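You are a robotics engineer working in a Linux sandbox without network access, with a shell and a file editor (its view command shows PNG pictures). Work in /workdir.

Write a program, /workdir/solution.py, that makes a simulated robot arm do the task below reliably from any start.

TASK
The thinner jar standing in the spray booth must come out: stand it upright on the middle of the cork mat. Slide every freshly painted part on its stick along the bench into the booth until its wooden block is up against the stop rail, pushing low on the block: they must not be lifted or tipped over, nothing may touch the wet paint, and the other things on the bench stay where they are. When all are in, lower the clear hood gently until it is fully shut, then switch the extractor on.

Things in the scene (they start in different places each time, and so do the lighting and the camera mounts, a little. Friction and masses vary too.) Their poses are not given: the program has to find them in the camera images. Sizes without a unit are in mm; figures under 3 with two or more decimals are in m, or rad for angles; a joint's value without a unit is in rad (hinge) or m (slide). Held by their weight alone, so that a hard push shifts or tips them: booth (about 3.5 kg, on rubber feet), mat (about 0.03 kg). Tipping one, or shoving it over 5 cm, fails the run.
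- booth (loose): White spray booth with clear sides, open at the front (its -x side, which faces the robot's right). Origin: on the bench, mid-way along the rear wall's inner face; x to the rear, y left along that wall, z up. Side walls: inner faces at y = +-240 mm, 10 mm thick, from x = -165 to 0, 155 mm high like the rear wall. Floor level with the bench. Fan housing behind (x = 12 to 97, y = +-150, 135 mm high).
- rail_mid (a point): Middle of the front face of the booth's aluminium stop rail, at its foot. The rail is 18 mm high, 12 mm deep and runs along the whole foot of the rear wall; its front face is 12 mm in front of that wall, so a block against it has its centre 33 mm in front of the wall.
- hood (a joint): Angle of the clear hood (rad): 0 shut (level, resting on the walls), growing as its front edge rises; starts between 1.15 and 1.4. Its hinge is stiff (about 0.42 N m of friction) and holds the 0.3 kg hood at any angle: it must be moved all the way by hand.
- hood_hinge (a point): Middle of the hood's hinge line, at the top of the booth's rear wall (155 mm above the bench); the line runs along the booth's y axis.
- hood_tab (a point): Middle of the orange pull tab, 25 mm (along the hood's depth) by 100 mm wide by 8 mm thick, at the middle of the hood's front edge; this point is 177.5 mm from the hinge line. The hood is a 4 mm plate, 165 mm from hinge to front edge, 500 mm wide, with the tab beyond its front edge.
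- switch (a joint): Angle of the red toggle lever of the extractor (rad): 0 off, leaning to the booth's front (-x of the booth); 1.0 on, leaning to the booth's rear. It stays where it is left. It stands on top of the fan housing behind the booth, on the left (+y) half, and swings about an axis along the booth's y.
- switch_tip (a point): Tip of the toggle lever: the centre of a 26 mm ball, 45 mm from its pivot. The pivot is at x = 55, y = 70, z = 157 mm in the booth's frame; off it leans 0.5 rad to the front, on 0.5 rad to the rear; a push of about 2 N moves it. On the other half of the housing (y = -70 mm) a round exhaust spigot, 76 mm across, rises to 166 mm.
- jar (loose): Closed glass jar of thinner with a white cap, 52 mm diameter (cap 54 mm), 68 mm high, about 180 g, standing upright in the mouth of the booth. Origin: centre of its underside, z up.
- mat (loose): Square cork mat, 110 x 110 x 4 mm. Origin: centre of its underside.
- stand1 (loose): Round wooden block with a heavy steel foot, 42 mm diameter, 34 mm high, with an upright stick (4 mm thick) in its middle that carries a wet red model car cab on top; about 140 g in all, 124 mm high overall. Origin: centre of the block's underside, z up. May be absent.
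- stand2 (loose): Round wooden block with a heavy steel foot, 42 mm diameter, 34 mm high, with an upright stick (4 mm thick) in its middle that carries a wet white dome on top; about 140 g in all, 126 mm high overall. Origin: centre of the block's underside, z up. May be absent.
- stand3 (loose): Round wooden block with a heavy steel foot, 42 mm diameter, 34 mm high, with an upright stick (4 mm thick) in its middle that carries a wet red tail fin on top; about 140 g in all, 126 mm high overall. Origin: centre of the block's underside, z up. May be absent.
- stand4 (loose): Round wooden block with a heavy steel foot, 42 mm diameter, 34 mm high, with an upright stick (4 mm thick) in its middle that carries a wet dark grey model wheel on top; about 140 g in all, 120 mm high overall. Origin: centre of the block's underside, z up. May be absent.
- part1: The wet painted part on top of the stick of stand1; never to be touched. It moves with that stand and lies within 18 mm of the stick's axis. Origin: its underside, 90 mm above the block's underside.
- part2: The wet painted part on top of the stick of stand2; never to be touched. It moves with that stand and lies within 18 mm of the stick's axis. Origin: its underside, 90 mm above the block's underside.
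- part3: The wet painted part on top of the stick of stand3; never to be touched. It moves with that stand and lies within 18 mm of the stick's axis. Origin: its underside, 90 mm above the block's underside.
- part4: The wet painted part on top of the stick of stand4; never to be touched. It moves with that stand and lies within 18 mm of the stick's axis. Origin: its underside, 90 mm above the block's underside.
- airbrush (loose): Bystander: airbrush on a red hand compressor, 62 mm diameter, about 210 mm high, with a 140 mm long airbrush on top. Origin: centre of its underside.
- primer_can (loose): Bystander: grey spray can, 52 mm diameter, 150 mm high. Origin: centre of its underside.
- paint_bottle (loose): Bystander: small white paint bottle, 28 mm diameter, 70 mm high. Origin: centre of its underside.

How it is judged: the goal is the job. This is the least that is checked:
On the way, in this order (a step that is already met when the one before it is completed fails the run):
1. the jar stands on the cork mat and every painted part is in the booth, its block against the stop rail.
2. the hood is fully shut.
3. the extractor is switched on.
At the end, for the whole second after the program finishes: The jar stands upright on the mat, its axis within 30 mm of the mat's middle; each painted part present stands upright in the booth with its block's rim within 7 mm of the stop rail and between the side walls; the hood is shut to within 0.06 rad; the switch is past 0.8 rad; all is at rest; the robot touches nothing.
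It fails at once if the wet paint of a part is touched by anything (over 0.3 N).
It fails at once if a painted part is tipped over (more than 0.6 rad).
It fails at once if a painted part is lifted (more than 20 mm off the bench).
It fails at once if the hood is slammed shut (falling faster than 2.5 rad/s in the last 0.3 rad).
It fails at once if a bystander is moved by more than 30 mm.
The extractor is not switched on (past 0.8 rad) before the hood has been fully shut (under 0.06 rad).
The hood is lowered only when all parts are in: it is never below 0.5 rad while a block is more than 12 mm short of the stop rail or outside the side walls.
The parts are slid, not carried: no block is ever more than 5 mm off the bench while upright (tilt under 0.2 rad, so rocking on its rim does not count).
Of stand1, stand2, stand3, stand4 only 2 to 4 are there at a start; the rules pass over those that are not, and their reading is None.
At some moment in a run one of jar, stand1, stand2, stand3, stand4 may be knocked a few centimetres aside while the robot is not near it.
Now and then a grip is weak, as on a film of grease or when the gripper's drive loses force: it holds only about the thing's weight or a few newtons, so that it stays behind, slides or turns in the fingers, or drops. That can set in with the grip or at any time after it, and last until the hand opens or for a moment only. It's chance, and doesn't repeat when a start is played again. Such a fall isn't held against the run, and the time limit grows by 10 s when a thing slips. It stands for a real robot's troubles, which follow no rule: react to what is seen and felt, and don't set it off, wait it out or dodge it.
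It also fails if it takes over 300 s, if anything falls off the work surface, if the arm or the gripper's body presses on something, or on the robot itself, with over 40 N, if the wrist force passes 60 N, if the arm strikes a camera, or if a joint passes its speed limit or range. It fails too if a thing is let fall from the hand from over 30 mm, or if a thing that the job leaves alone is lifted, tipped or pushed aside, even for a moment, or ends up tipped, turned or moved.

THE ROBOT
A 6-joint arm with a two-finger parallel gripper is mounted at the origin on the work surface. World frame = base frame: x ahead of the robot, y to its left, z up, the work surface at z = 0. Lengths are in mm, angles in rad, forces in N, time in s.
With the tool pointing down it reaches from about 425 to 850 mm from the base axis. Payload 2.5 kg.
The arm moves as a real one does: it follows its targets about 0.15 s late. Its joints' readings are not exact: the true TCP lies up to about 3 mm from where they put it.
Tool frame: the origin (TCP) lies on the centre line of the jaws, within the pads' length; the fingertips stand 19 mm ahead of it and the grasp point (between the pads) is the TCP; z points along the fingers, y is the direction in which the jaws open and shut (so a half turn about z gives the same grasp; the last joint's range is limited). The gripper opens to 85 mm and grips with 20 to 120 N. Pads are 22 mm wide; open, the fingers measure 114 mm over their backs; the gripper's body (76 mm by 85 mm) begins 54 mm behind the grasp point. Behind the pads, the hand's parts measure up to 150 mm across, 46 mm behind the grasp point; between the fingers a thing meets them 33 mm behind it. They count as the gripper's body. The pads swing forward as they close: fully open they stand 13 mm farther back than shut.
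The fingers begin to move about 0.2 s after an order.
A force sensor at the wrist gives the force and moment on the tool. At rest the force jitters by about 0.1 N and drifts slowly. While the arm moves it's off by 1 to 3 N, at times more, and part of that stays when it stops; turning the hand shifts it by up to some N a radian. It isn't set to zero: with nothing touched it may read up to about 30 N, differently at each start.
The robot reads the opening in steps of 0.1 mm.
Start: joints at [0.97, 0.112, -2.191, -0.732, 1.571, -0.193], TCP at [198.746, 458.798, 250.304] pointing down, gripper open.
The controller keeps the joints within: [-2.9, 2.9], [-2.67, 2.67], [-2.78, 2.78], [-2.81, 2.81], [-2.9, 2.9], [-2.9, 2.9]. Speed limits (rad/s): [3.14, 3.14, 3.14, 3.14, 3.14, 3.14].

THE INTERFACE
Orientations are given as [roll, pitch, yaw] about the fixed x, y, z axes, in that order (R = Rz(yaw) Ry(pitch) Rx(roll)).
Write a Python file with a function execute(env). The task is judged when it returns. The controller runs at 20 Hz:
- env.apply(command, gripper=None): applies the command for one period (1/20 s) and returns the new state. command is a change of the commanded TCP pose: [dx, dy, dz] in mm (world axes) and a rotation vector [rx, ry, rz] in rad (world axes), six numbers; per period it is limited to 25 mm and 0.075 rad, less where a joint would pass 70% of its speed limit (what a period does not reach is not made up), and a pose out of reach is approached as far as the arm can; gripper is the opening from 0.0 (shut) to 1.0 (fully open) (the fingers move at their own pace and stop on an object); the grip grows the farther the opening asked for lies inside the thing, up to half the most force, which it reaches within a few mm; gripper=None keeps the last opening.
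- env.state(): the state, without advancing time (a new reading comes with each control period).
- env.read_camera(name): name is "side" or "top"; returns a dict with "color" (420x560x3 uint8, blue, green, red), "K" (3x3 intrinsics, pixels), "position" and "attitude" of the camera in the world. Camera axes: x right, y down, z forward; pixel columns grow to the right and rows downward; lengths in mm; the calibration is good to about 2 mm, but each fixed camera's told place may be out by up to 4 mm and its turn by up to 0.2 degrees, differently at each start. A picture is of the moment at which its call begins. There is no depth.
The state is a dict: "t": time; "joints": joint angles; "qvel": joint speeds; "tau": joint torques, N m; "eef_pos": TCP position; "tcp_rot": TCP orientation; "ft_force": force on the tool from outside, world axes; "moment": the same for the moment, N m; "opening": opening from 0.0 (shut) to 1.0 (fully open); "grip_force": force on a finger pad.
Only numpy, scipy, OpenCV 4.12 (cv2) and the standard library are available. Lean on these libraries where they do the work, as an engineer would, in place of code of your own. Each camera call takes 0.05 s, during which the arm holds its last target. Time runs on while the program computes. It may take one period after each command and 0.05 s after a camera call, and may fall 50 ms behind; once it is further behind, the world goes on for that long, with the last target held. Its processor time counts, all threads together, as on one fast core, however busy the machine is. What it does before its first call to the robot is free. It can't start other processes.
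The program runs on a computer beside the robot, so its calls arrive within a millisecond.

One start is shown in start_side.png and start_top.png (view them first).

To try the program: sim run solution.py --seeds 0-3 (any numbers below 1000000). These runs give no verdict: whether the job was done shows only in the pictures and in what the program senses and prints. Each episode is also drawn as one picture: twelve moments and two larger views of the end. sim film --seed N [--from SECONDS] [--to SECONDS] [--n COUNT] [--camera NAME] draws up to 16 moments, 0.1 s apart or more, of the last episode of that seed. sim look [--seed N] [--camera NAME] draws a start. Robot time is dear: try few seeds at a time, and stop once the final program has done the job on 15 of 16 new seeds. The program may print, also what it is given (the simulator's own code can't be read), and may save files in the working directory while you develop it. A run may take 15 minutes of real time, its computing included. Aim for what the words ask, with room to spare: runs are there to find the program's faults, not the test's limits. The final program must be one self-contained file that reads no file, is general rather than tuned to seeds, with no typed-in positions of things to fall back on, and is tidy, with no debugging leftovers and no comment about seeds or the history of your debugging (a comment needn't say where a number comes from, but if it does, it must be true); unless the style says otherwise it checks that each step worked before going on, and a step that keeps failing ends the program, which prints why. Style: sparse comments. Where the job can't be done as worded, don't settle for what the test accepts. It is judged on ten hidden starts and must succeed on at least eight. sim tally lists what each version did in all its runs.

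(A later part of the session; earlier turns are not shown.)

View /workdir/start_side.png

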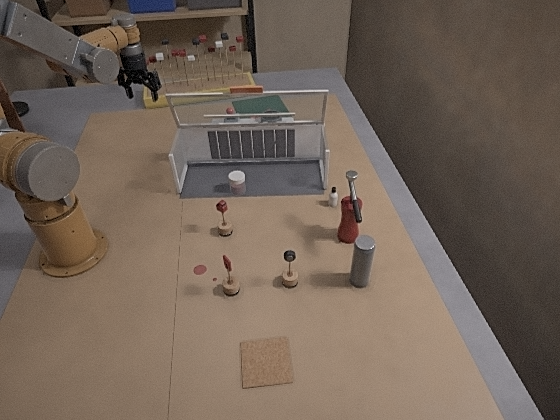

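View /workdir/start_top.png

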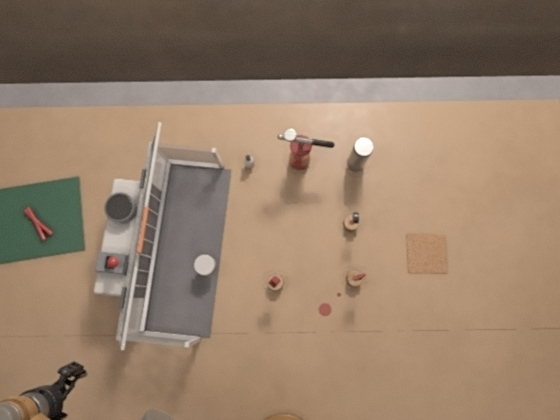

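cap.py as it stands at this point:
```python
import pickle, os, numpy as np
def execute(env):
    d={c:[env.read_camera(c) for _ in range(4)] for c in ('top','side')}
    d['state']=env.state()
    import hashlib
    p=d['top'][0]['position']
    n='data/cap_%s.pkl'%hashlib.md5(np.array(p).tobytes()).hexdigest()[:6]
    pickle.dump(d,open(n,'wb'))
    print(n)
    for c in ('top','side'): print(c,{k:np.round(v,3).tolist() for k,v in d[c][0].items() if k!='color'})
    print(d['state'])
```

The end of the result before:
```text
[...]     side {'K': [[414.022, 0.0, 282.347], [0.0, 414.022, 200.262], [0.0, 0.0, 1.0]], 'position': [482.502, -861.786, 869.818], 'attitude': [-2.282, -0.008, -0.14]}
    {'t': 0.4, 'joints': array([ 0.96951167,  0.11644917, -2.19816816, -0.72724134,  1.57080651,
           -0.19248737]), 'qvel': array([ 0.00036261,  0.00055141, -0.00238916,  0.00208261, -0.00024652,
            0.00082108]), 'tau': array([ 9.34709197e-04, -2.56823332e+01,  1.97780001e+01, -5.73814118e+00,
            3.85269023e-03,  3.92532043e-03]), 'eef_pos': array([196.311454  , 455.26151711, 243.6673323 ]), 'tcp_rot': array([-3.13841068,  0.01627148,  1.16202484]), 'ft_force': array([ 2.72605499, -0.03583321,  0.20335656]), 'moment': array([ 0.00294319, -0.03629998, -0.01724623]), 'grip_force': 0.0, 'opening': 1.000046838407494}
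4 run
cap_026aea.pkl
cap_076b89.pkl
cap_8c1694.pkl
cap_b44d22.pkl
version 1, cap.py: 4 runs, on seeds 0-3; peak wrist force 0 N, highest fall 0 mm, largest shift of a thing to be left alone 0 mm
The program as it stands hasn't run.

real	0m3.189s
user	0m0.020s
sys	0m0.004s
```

```bash
cd /workdir; for s in 0 1 2 3; do :; done; mv data/cap_b44d22.pkl data/s0.pkl; mv data/cap_026aea.pkl data/s1.pkl; mv data/cap_8c1694.pkl data/s2.pkl; mv data/cap_076b89.pkl data/s3.pkl
sim run cap.py --seeds 4-23 | grep -E "^seed|data/" | paste - - | awk '{gsub(":","",$2); print $NF, "data/s"$2".pkl"}' | xargs -n2 mv; ls data
python3 -c "
import cv2,numpy as np,pickle
d=pickle.load(open('data/s0.pkl','rb'))
for c in ['top','side']:
  a=np.array([f['color'] for f in d[c]],float); print(c,a.std(0,ddof=1).mean())
  m=a.mean(0).astype(np.uint8)
  r=m[100:350,80:460] if c=='top' else m[70:400,140:400]
  cv2.imwrite(f'z_{c}.png',cv2.resize(r,None,fx=4,fy=4,interpolation=cv2.INTER_CUBIC))
"
```

View /workdir/z_top.png

View /workdir/z_side.png

```text
s0.pkl
s1.pkl
s10.pkl
s11.pkl
s12.pkl
s13.pkl
s14.pkl
s15.pkl
s16.pkl
s17.pkl
s18.pkl
s19.pkl
s2.pkl
s20.pkl
s21.pkl
s22.pkl
s23.pkl
s3.pkl
s4.pkl
s5.pkl
s6.pkl
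s7.pkl
s8.pkl
s9.pkl
top 1.18012707531154
side 3.135837847002877
```

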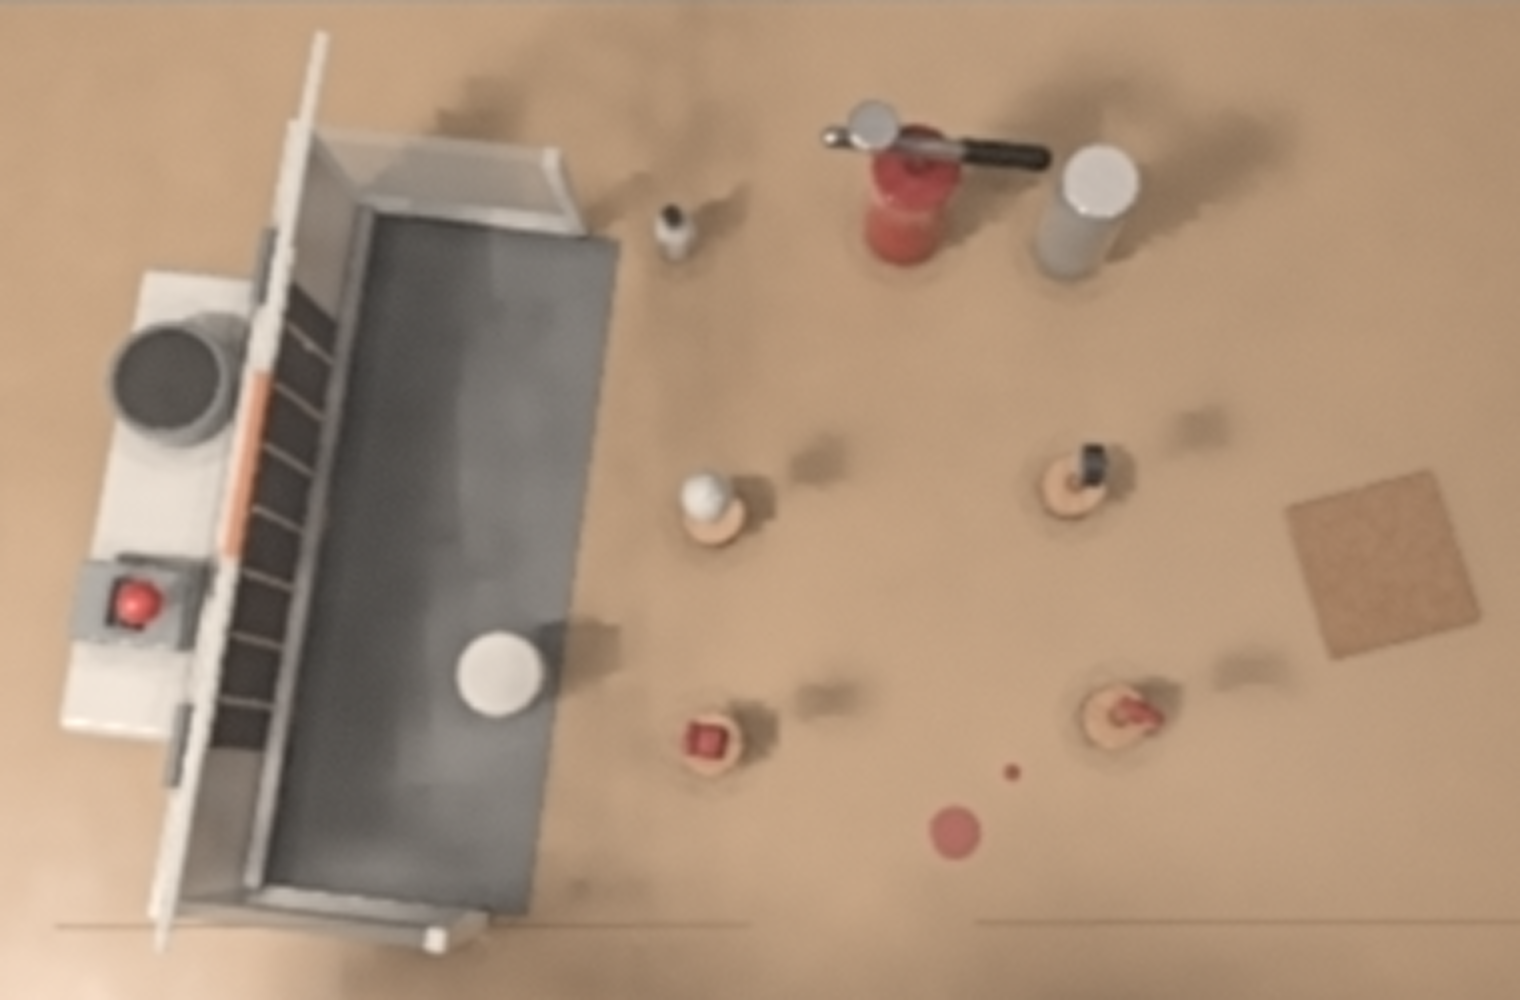

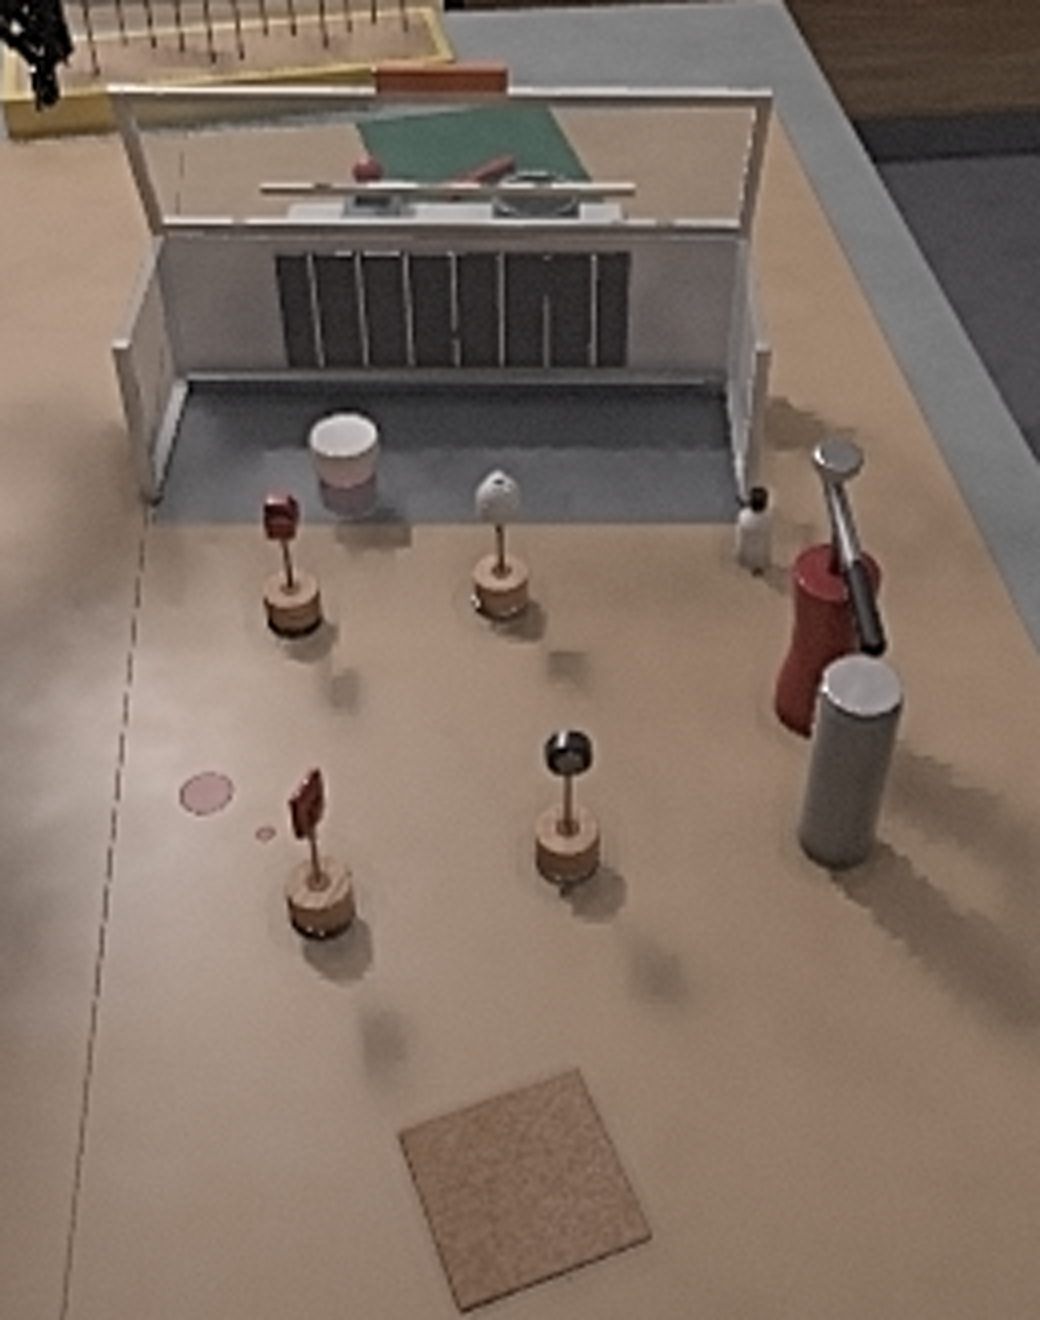

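```bash
cd /workdir; cat > kin.py <<'E'
import pickle, numpy as np
from scipy.spatial.transform import Rotation as Ro
def R(head,tilt):
    f=np.array([np.cos(head),np.sin(head),0]); z=f*np.sin(tilt)-np.array([0,0,np.cos(tilt)])
    y=np.array([np.sin(head),-np.cos(head),0]); return np.c_[np.cross(y,z),y,z]
def execute(env):
    log=[];pics=[]
    s=env.state(); P=s['eef_pos'].copy(); Q=Ro.from_euler('xyz',s['tcp_rot']); print(s)
    def go(p,r,T,g=None):
        nonlocal P,Q
        n=int(T*20); d=np.array(p)-P; w=(Ro.from_matrix(r)*Q.inv()).as_rotvec()
        u=np.diff((1-np.cos(np.linspace(0,np.pi,n+1)))/2)
        for k in list(u)+[0]*12:
            s=env.apply(np.r_[d*k,w*k],g); P=P+d*k; Q=Ro.from_rotvec(w*k)*Q
            log.append((s,P.copy(),Q.as_matrix()))
        print(np.round(p),np.round(s['eef_pos']-P,1),np.round((Ro.from_euler('xyz',s['tcp_rot'])*Q.inv()).as_rotvec(),3),np.round(s['joints'],2),np.round(s['ft_force'],1),s['opening'])
        pics.append({c:env.read_camera(c) for c in('top','side')}|{'s':s})
    h=np.pi/2
    go([200,458,430],R(h,0),1.5)
    go([520,100,430],R(h,0),2.5,0.35)
    go([450,50,200],R(h,.7),2)
    go([450,50,40],R(h,.7),1.5)
    go([370,50,40],R(h+.3,.7),1.5)
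    go([450,50,250],R(h-.4,.6),2,0.)
    go([380,-200,250],R(h,0),2.5,1.)
    go([350,-100,90],R(h,0),2.)
    go([650,-400,250],R(0.3,0.2),3.)
    pickle.dump((log,pics),open('data/kin.pkl','wb'))
E
sim run kin.py --seeds 7
```

```text
seed 7: ran (26.1 s)
  peaks (forces smoothed over 0.04 s; joint_speed as a share of its limit): {'wrist_N': 0.87, 'joint_speed': 0.3}
  printed:
    {'t': 0.0, 'joints': array([ 0.9694769 ,  0.11648244, -2.19818413, -0.72724812,  1.57081055,
           -0.19251408]), 'qvel': array([-0.00024252, -0.00414376,  0.00711763, -0.00516789,  0.00102955,
           -0.00090111]), 'tau': array([ 5.98750967e-03, -2.56970153e+01,  1.97680102e+01, -5.72399306e+00,
           -7.88977465e-03, -1.25033694e-02]), 'eef_pos': array([196.3222717 , 455.24891553, 243.64554392]), 'tcp_rot': array([-3.13839815,  0.01631232,  1.16201692]), 'ft_force': array([ 1.68632886, -5.64485542,  0.62930748]), 'moment': array([-0.11841753, -0.03807908, -0.00216416]), 'grip_force': 0.0, 'opening': 1.000046838407494}
    [200 458 430] [2.4 3.5 6.5] [ 0.016 -0.003  0.   ] [ 0.96 -0.1  -1.74 -0.08  1.58 -0.61] [ 1.3 -5.2  0.6] 1.000046838407494
    [520 100 430] [2.4 3.7 6.7] [ 0.016 -0.003  0.   ] [ 0.01 -0.02 -1.65 -0.06  1.59 -1.56] [ 1.1 -5.2  0.8] 0.3493208430913349
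    [450  50 200] [2.5 3.6 6.8] [ 0.016 -0.003 -0.002] [-0.4   0.1  -2.32 -0.53  2.22 -2.08] [ 1.3 -6.1  1.4] 0.3493208430913349
    [450  50  40] [2.9 3.4 7. ] [ 0.016 -0.004 -0.002] [-0.4   0.71 -2.42 -1.24  2.22 -2.08] [ 1.2 -6.2  1.3] 0.3493208430913349
    [370  50  40] [2.4 3.6 6.6] [ 0.016  0.002 -0.002] [-0.42  0.53 -2.5  -0.93  2.09 -2.43] [ 1.4 -5.9  1.1] 0.3493208430913349
    [450  50 250] [2.3 3.6 6.8] [ 0.014 -0.009 -0.002] [-0.38 -0.04 -2.53 -0.93  2.19 -1.55] [ 1.2 -6.4  0.9] 0.0
    [ 380 -200  250] [2.4 3.6 6.7] [ 0.016 -0.003  0.   ] [-0.71 -0.11 -2.38 -0.69  1.59 -2.28] [ 1.2 -5.1  0.7] 1.000046838407494
    [ 350 -100   90] [6.  2.2 7.1] [ 0.016 -0.003 -0.   ] [-0.54  0.6  -2.78 -1.8   1.59 -2.11] [ 1.3 -5.2  0.9] 1.000046838407494
    [ 650 -400  250] [5.1 2.9 6.5] [ 0.004 -0.016 -0.   ] [-0.72  0.73 -1.32 -0.59  1.75 -1.01] [ 1.3 -6.8  0.8] 1.000046838407494
seed 7 drawn, picture: /workdir/pics/film_25_7.png
1 run
```

```bash
cd /workdir; cat > fitk.py <<'E'
import pickle,numpy as np,cv2
from scipy.spatial.transform import Rotation as Ro
from scipy.optimize import least_squares
log,pics=pickle.load(open('data/kin.pkl','rb'))
q=np.array([l[0]['joints'] for l in log]);p=np.array([l[0]['eef_pos'] for l in log]);Rm=Ro.from_euler('xyz',[l[0]['tcp_rot'] for l in log]).as_matrix()
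def fk(a):
    d1,a2,a3,d4,d5,d6=a
    c,s=np.cos(q[:,0]),np.sin(q[:,0]);r=np.c_[c,s,0*c];t=np.c_[-s,c,0*c];z=np.array([0,0,1.])
    u=lambda an:r*np.sin(an)[:,None]+z*np.cos(an)[:,None]
    return d1*z+a2*u(q[:,1])+a3*u(q[:,1]-q[:,2])+d4*t+d5*u(q[:,1]-q[:,2]+q[:,3])+d6*Rm[:,:,2]
r=least_squares(lambda a:(fk(a)-p).ravel(),[200,400,400,100,100,250]);print(r.x,abs(r.fun).max())
for i in range(0,len(q),60): print(np.round(q[i],3),np.round(Rm[i,:,2],3),np.round(Rm[i,:,1],3))
F=np.array([l[0]['ft_force'] for l in log]);Pc=np.array([l[1] for l in log])
for i in range(0,200,3):print(i,np.round(p[i]-Pc[i],1),np.round(F[i],1))
cv2.imwrite('t.png',np.vstack([np.hstack([pics[i][c]['color'] for i in (3,4,7)]) for c in('top','side')]))
E
python3 fitk.py
```

View /workdir/t.png

View /workdir/pics/film_25_7.png

```text
[313.8  354.04 301.58  95.66 226.98 213.84] 3.410605131648481e-13
[ 0.97   0.116 -2.198 -0.727  1.571 -0.193] [-0.009 -0.013 -1.   ] [ 0.918 -0.398 -0.003]
[ 0.721 -0.209 -1.821 -0.055  1.581 -0.85 ] [ 0.004  0.017 -1.   ] [1.    0.    0.004]
[-0.104 -0.062 -1.909 -0.256  1.784 -1.677] [ 0.003  0.212 -0.977] [ 1.    -0.     0.003]
[-0.399  0.607 -2.422 -1.134  2.222 -2.079] [ 0.003  0.657 -0.754] [ 1.    -0.002  0.002]
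[-0.422  0.525 -2.498 -0.933  2.088 -2.432] [-0.191  0.628 -0.754] [0.956 0.294 0.002]
[-0.399 -0.059 -2.512 -0.881  2.163 -1.587] [ 0.215  0.515 -0.83 ] [ 0.927 -0.376  0.007]
[-0.704 -0.102 -2.391 -0.711  1.585 -2.274] [ 0.004  0.016 -1.   ] [ 1.    -0.001  0.004]
[-0.576  0.477 -2.658 -1.556  1.608 -2.021] [ 0.014  0.035 -0.999] [ 0.992 -0.126  0.009]
0 [ 0.1  0.1 -0.3] [ 1.7 -5.4  1. ]
3 [ 0.2  0.4 -6.1] [ 1.7 -6.   0.1]
6 [  1.2   2.  -10.2] [ 2.1 -5.3 -0.4]
9 [  1.1   2.3 -15.8] [ 1.1 -5.5  0.6]
12 [  1.1   2.4 -20.1] [ 0.9 -6.  -1.3]
15 [  1.1   2.5 -21.9] [ 0.9 -5.7 -1. ]
18 [  1.2   2.6 -21.1] [ 1.2 -5.4  1.5]
21 [  1.3   2.7 -17.7] [ 1.6 -4.9  0.5]
24 [  1.4   2.8 -12.1] [ 1.6 -5.2  0.5]
27 [ 1.5  2.9 -4.8] [ 1.5 -5.5  0.3]
30 [1.9 3.2 3.3] [ 1.4 -5.9  1.5]
33 [2.1 3.2 5.4] [ 1.4 -5.4  0.6]
36 [2.3 3.3 6. ] [ 1.1 -5.5  0.6]
39 [2.3 3.4 6.3] [ 1.5 -5.3  0.5]
42 [2.1 3.9 6.5] [ 1.2 -5.3  0.6]
45 [-1.5  8.4  7.1] [ 1.  -4.5  0.5]
48 [-6.4 13.8  7.3] [ 0.6 -5.   0.9]
51 [-11.1  18.8   7. ] [ 1.9 -4.7  1.5]
54 [-15.2  23.5   7. ] [ 1.5 -4.7 -0.1]
57 [-18.8  27.6   7.3] [ 1.1 -6.   0.9]
60 [-21.7  30.8   7.4] [ 2.1 -5.7  0.7]
63 [-23.7  33.1   7.5] [ 0.9 -6.5  0.6]
66 [-24.8  34.3   7.6] [ 1.2 -4.6  2.3]
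69 [-25.7  34.1   7.3] [ 1.  -3.5 -0.1]
72 [-25.3  33.    7.1] [ 0.7 -5.1  1.8]
75 [-23.7  30.9   6.7] [-0.2 -6.2  1.8]
78 [-21.   27.8   6.6] [ 2.4 -4.1 -0.1]
81 [-17.6  23.8   6.4] [ 1.1 -6.6  0.8]
84 [-13.4  19.    6.2] [ 1.3 -5.5  0.7]
87 [-8.  14.1  6.4] [ 1.2 -5.2  0.1]
90 [-2.6  8.7  6.3] [ 1.1 -5.3  0.4]
93 [1.4 4.5 6.4] [ 1.1 -5.3  1.1]
96 [2.1 3.9 6.7] [ 1.2 -5.2  0.8]
99 [2.2 3.8 6.8] [ 1.1 -5.   0.9]
102 [2.3 3.7 6.7] [ 1.3 -5.3  0.9]
105 [2.9 3.9 8.1] [ 1.1 -5.1  0.9]
108 [ 5.3  5.1 13.6] [ 1.4 -5.1  0.9]
111 [ 6.4  6.2 17.9] [ 0.7 -5.1  1.3]
114 [ 7.8  7.1 23. ] [ 0.1 -5.5  0.8]
117 [ 8.9  7.9 27. ] [ 1.  -5.8  1.6]
120 [ 9.8  8.4 29.8] [ 0.9 -4.   1.9]
123 [10.2  8.6 31.3] [ 2.3 -5.7  0.7]
126 [10.4  8.5 32.8] [ 0.9 -5.4  1.1]
129 [10.   8.1 31.4] [ 0.7 -6.3  1. ]
132 [ 9.3  7.4 28.8] [ 1.8 -7.2  1.3]
135 [ 8.2  6.5 25. ] [ 1.3 -6.3  1.1]
138 [ 6.9  5.4 20.3] [ 0.8 -6.6  1.4]
141 [ 5.1  4.4 14.6] [ 1.6 -6.3  1.6]
144 [3.2 3.6 8.8] [ 1.2 -6.4  0.7]
147 [2.9 3.5 7.4] [ 1.4 -5.9  1.4]
150 [2.7 3.6 7.1] [ 1.5 -6.   1.2]
153 [2.6 3.6 6.9] [ 1.3 -6.   1.2]
156 [2.5 3.5 7.2] [ 1.3 -6.   1.2]
159 [ 2.7  3.5 12.6] [ 1.3 -6.2  1.4]
162 [ 2.8  3.5 18.9] [ 1.4 -5.6  1.4]
165 [ 2.8  3.4 24.2] [ 1.3 -5.6  2.4]
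168 [ 3.   3.3 28. ] [ 1.5 -6.6  1.5]
171 [ 3.2  3.3 29.5] [ 1.4 -6.3  1.5]
174 [ 3.3  3.2 28.8] [ 1.5 -5.8  0.9]
177 [ 3.3  3.2 25.8] [ 2.1 -6.2  0.1]
180 [ 3.2  3.2 20.8] [ 1.7 -6.3  0.6]
183 [ 2.1  3.7 14.1] [ 1.  -6.7  1. ]
186 [2.1 3.7 7.7] [ 1.2 -5.9  0.9]
189 [2.6 3.5 6.8] [ 1.2 -6.2  1.1]
192 [2.8 3.4 6.9] [ 1.2 -6.2  1.4]
195 [2.9 3.4 7. ] [ 1.2 -6.2  1.3]
198 [3.  3.4 6.9] [ 1.1 -6.1  1. ]
```

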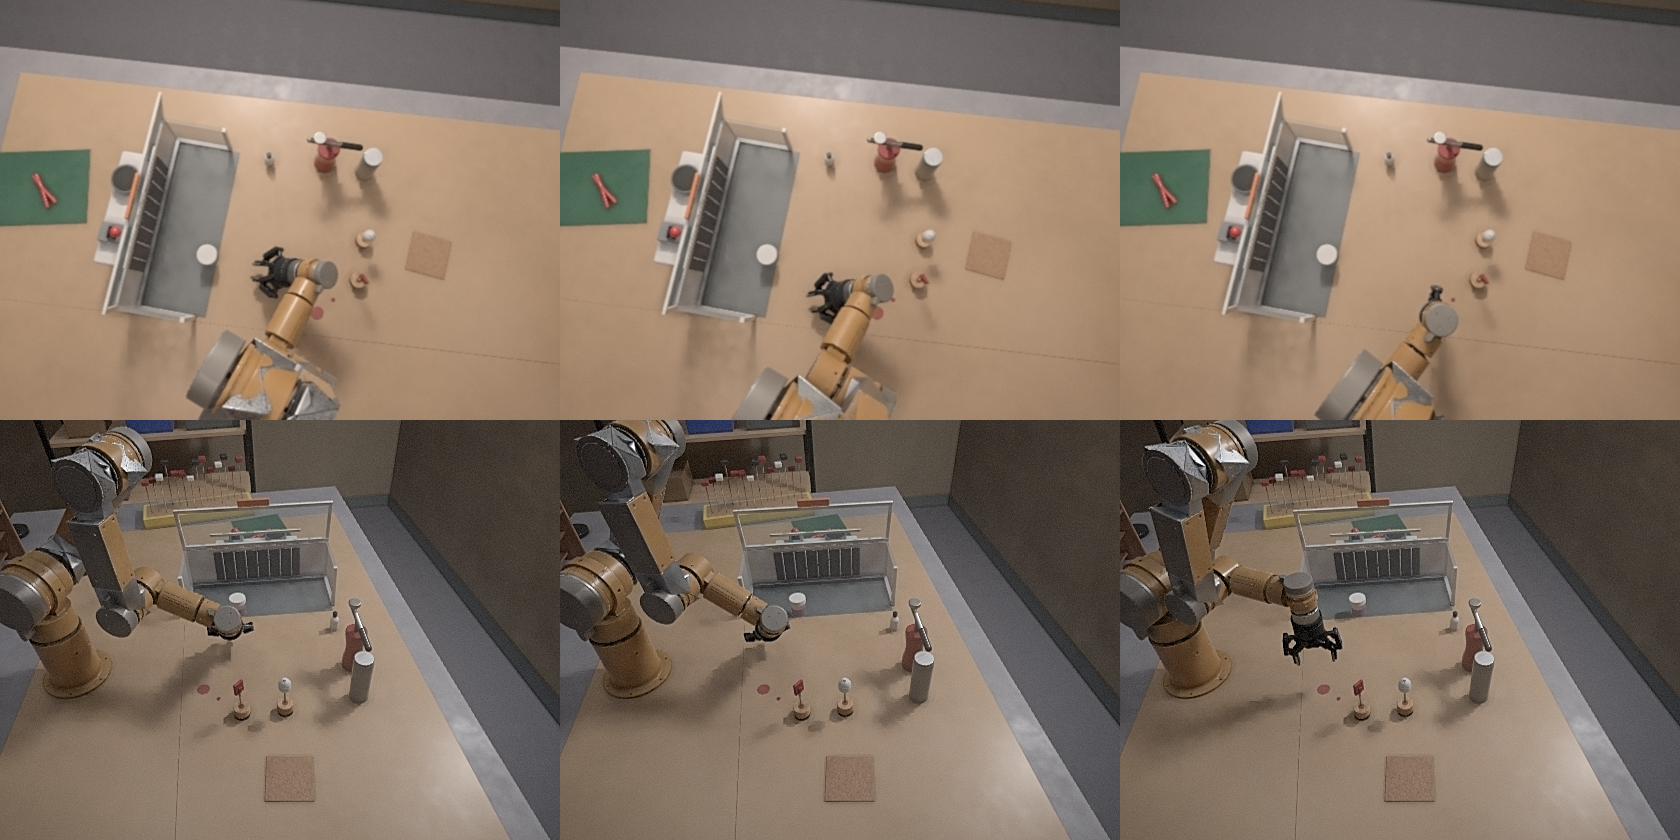

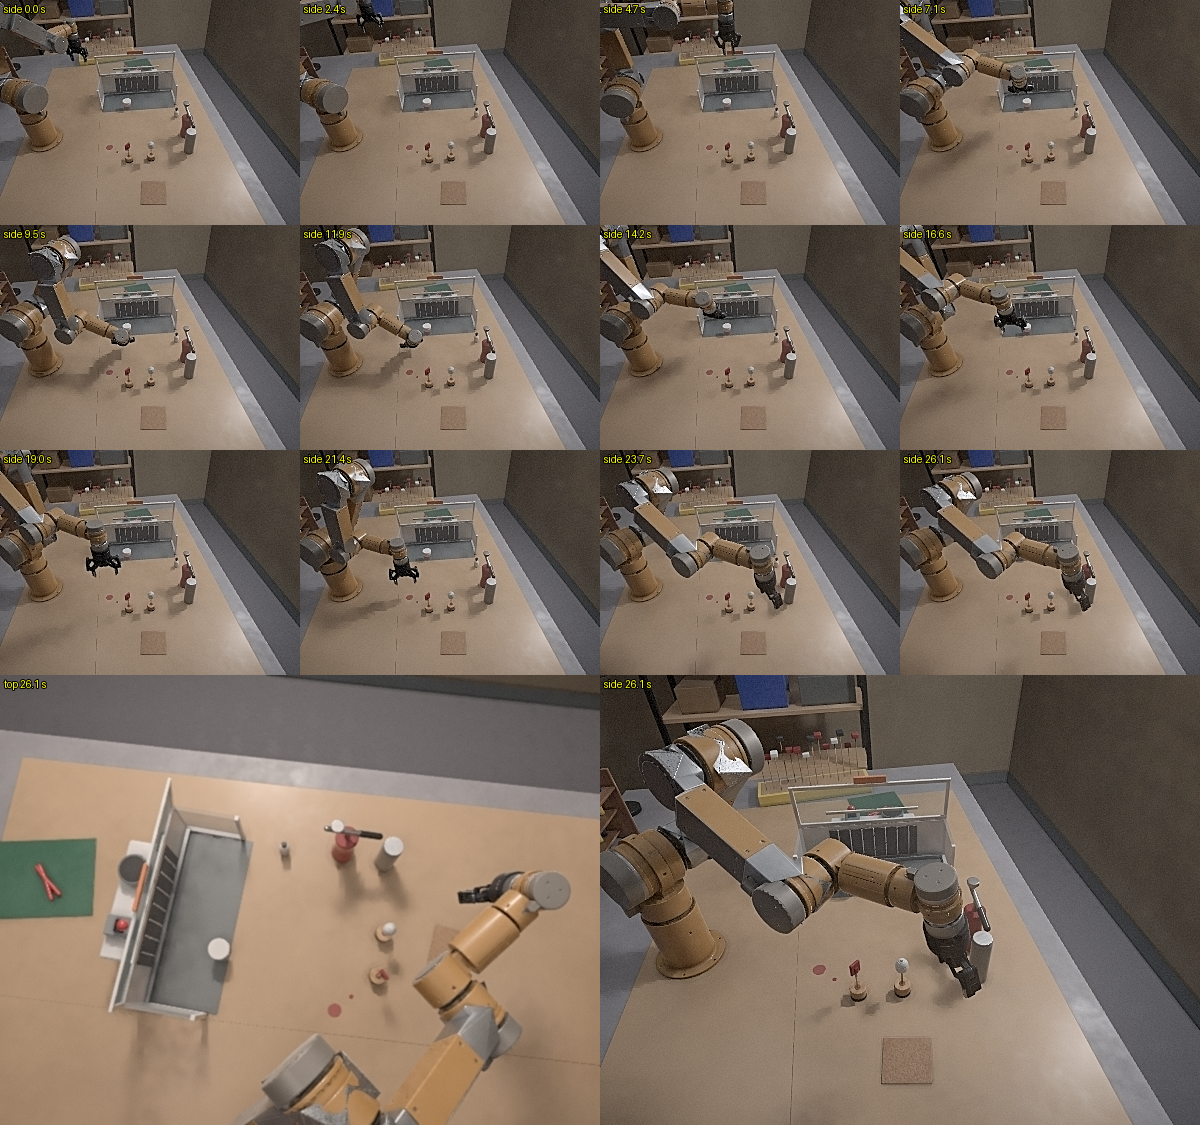

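```bash
cd /workdir; cat > dev.py <<'E'
import pickle,numpy as np,cv2
from scipy.spatial.transform import Rotation as Ro
class Cam:
    def __init__(s,fr):
        s.img=np.mean([f['color'] for f in fr],0).astype(np.float32);f=fr[0]
        s.K=np.array(f['K']);s.p=np.array(f['position']);s.R=Ro.from_euler('xyz',f['attitude']).as_matrix()
    def proj(s,P):
        c=(np.asarray(P)-s.p)@s.R@s.K.T;return c[...,:2]/c[...,2:]
    def rect(s,z,xr=(250,900),yr=(-580,480),st=2):
        X,Y=np.meshgrid(np.arange(xr[1],xr[0],-st),np.arange(yr[1],yr[0],-st),indexing='ij')
        u=s.proj(np.stack([X,Y,0*X+z],-1)).astype(np.float32)
        return cv2.remap(s.img,u,None,cv2.INTER_CUBIC)
def load(s):
    d=pickle.load(open(f'data/s{s}.pkl','rb'));return Cam(d['top']),Cam(d['side'])
E
python3 -c "
from dev import *
rows=[]
for s in (1,5,10,11):
  r=[]
  for c in load(s):
    im=np.clip(c.rect(0),1,255);L=np.log(im)
    r+= [im.astype(np.uint8),cv2.cvtColor(np.clip((L[...,2]-L[...,1])*500,0,255).astype(np.uint8),8)]
  rows.append(np.hstack(r))
cv2.imwrite('t.png',np.vstack(rows))
"
```

View /workdir/t.png

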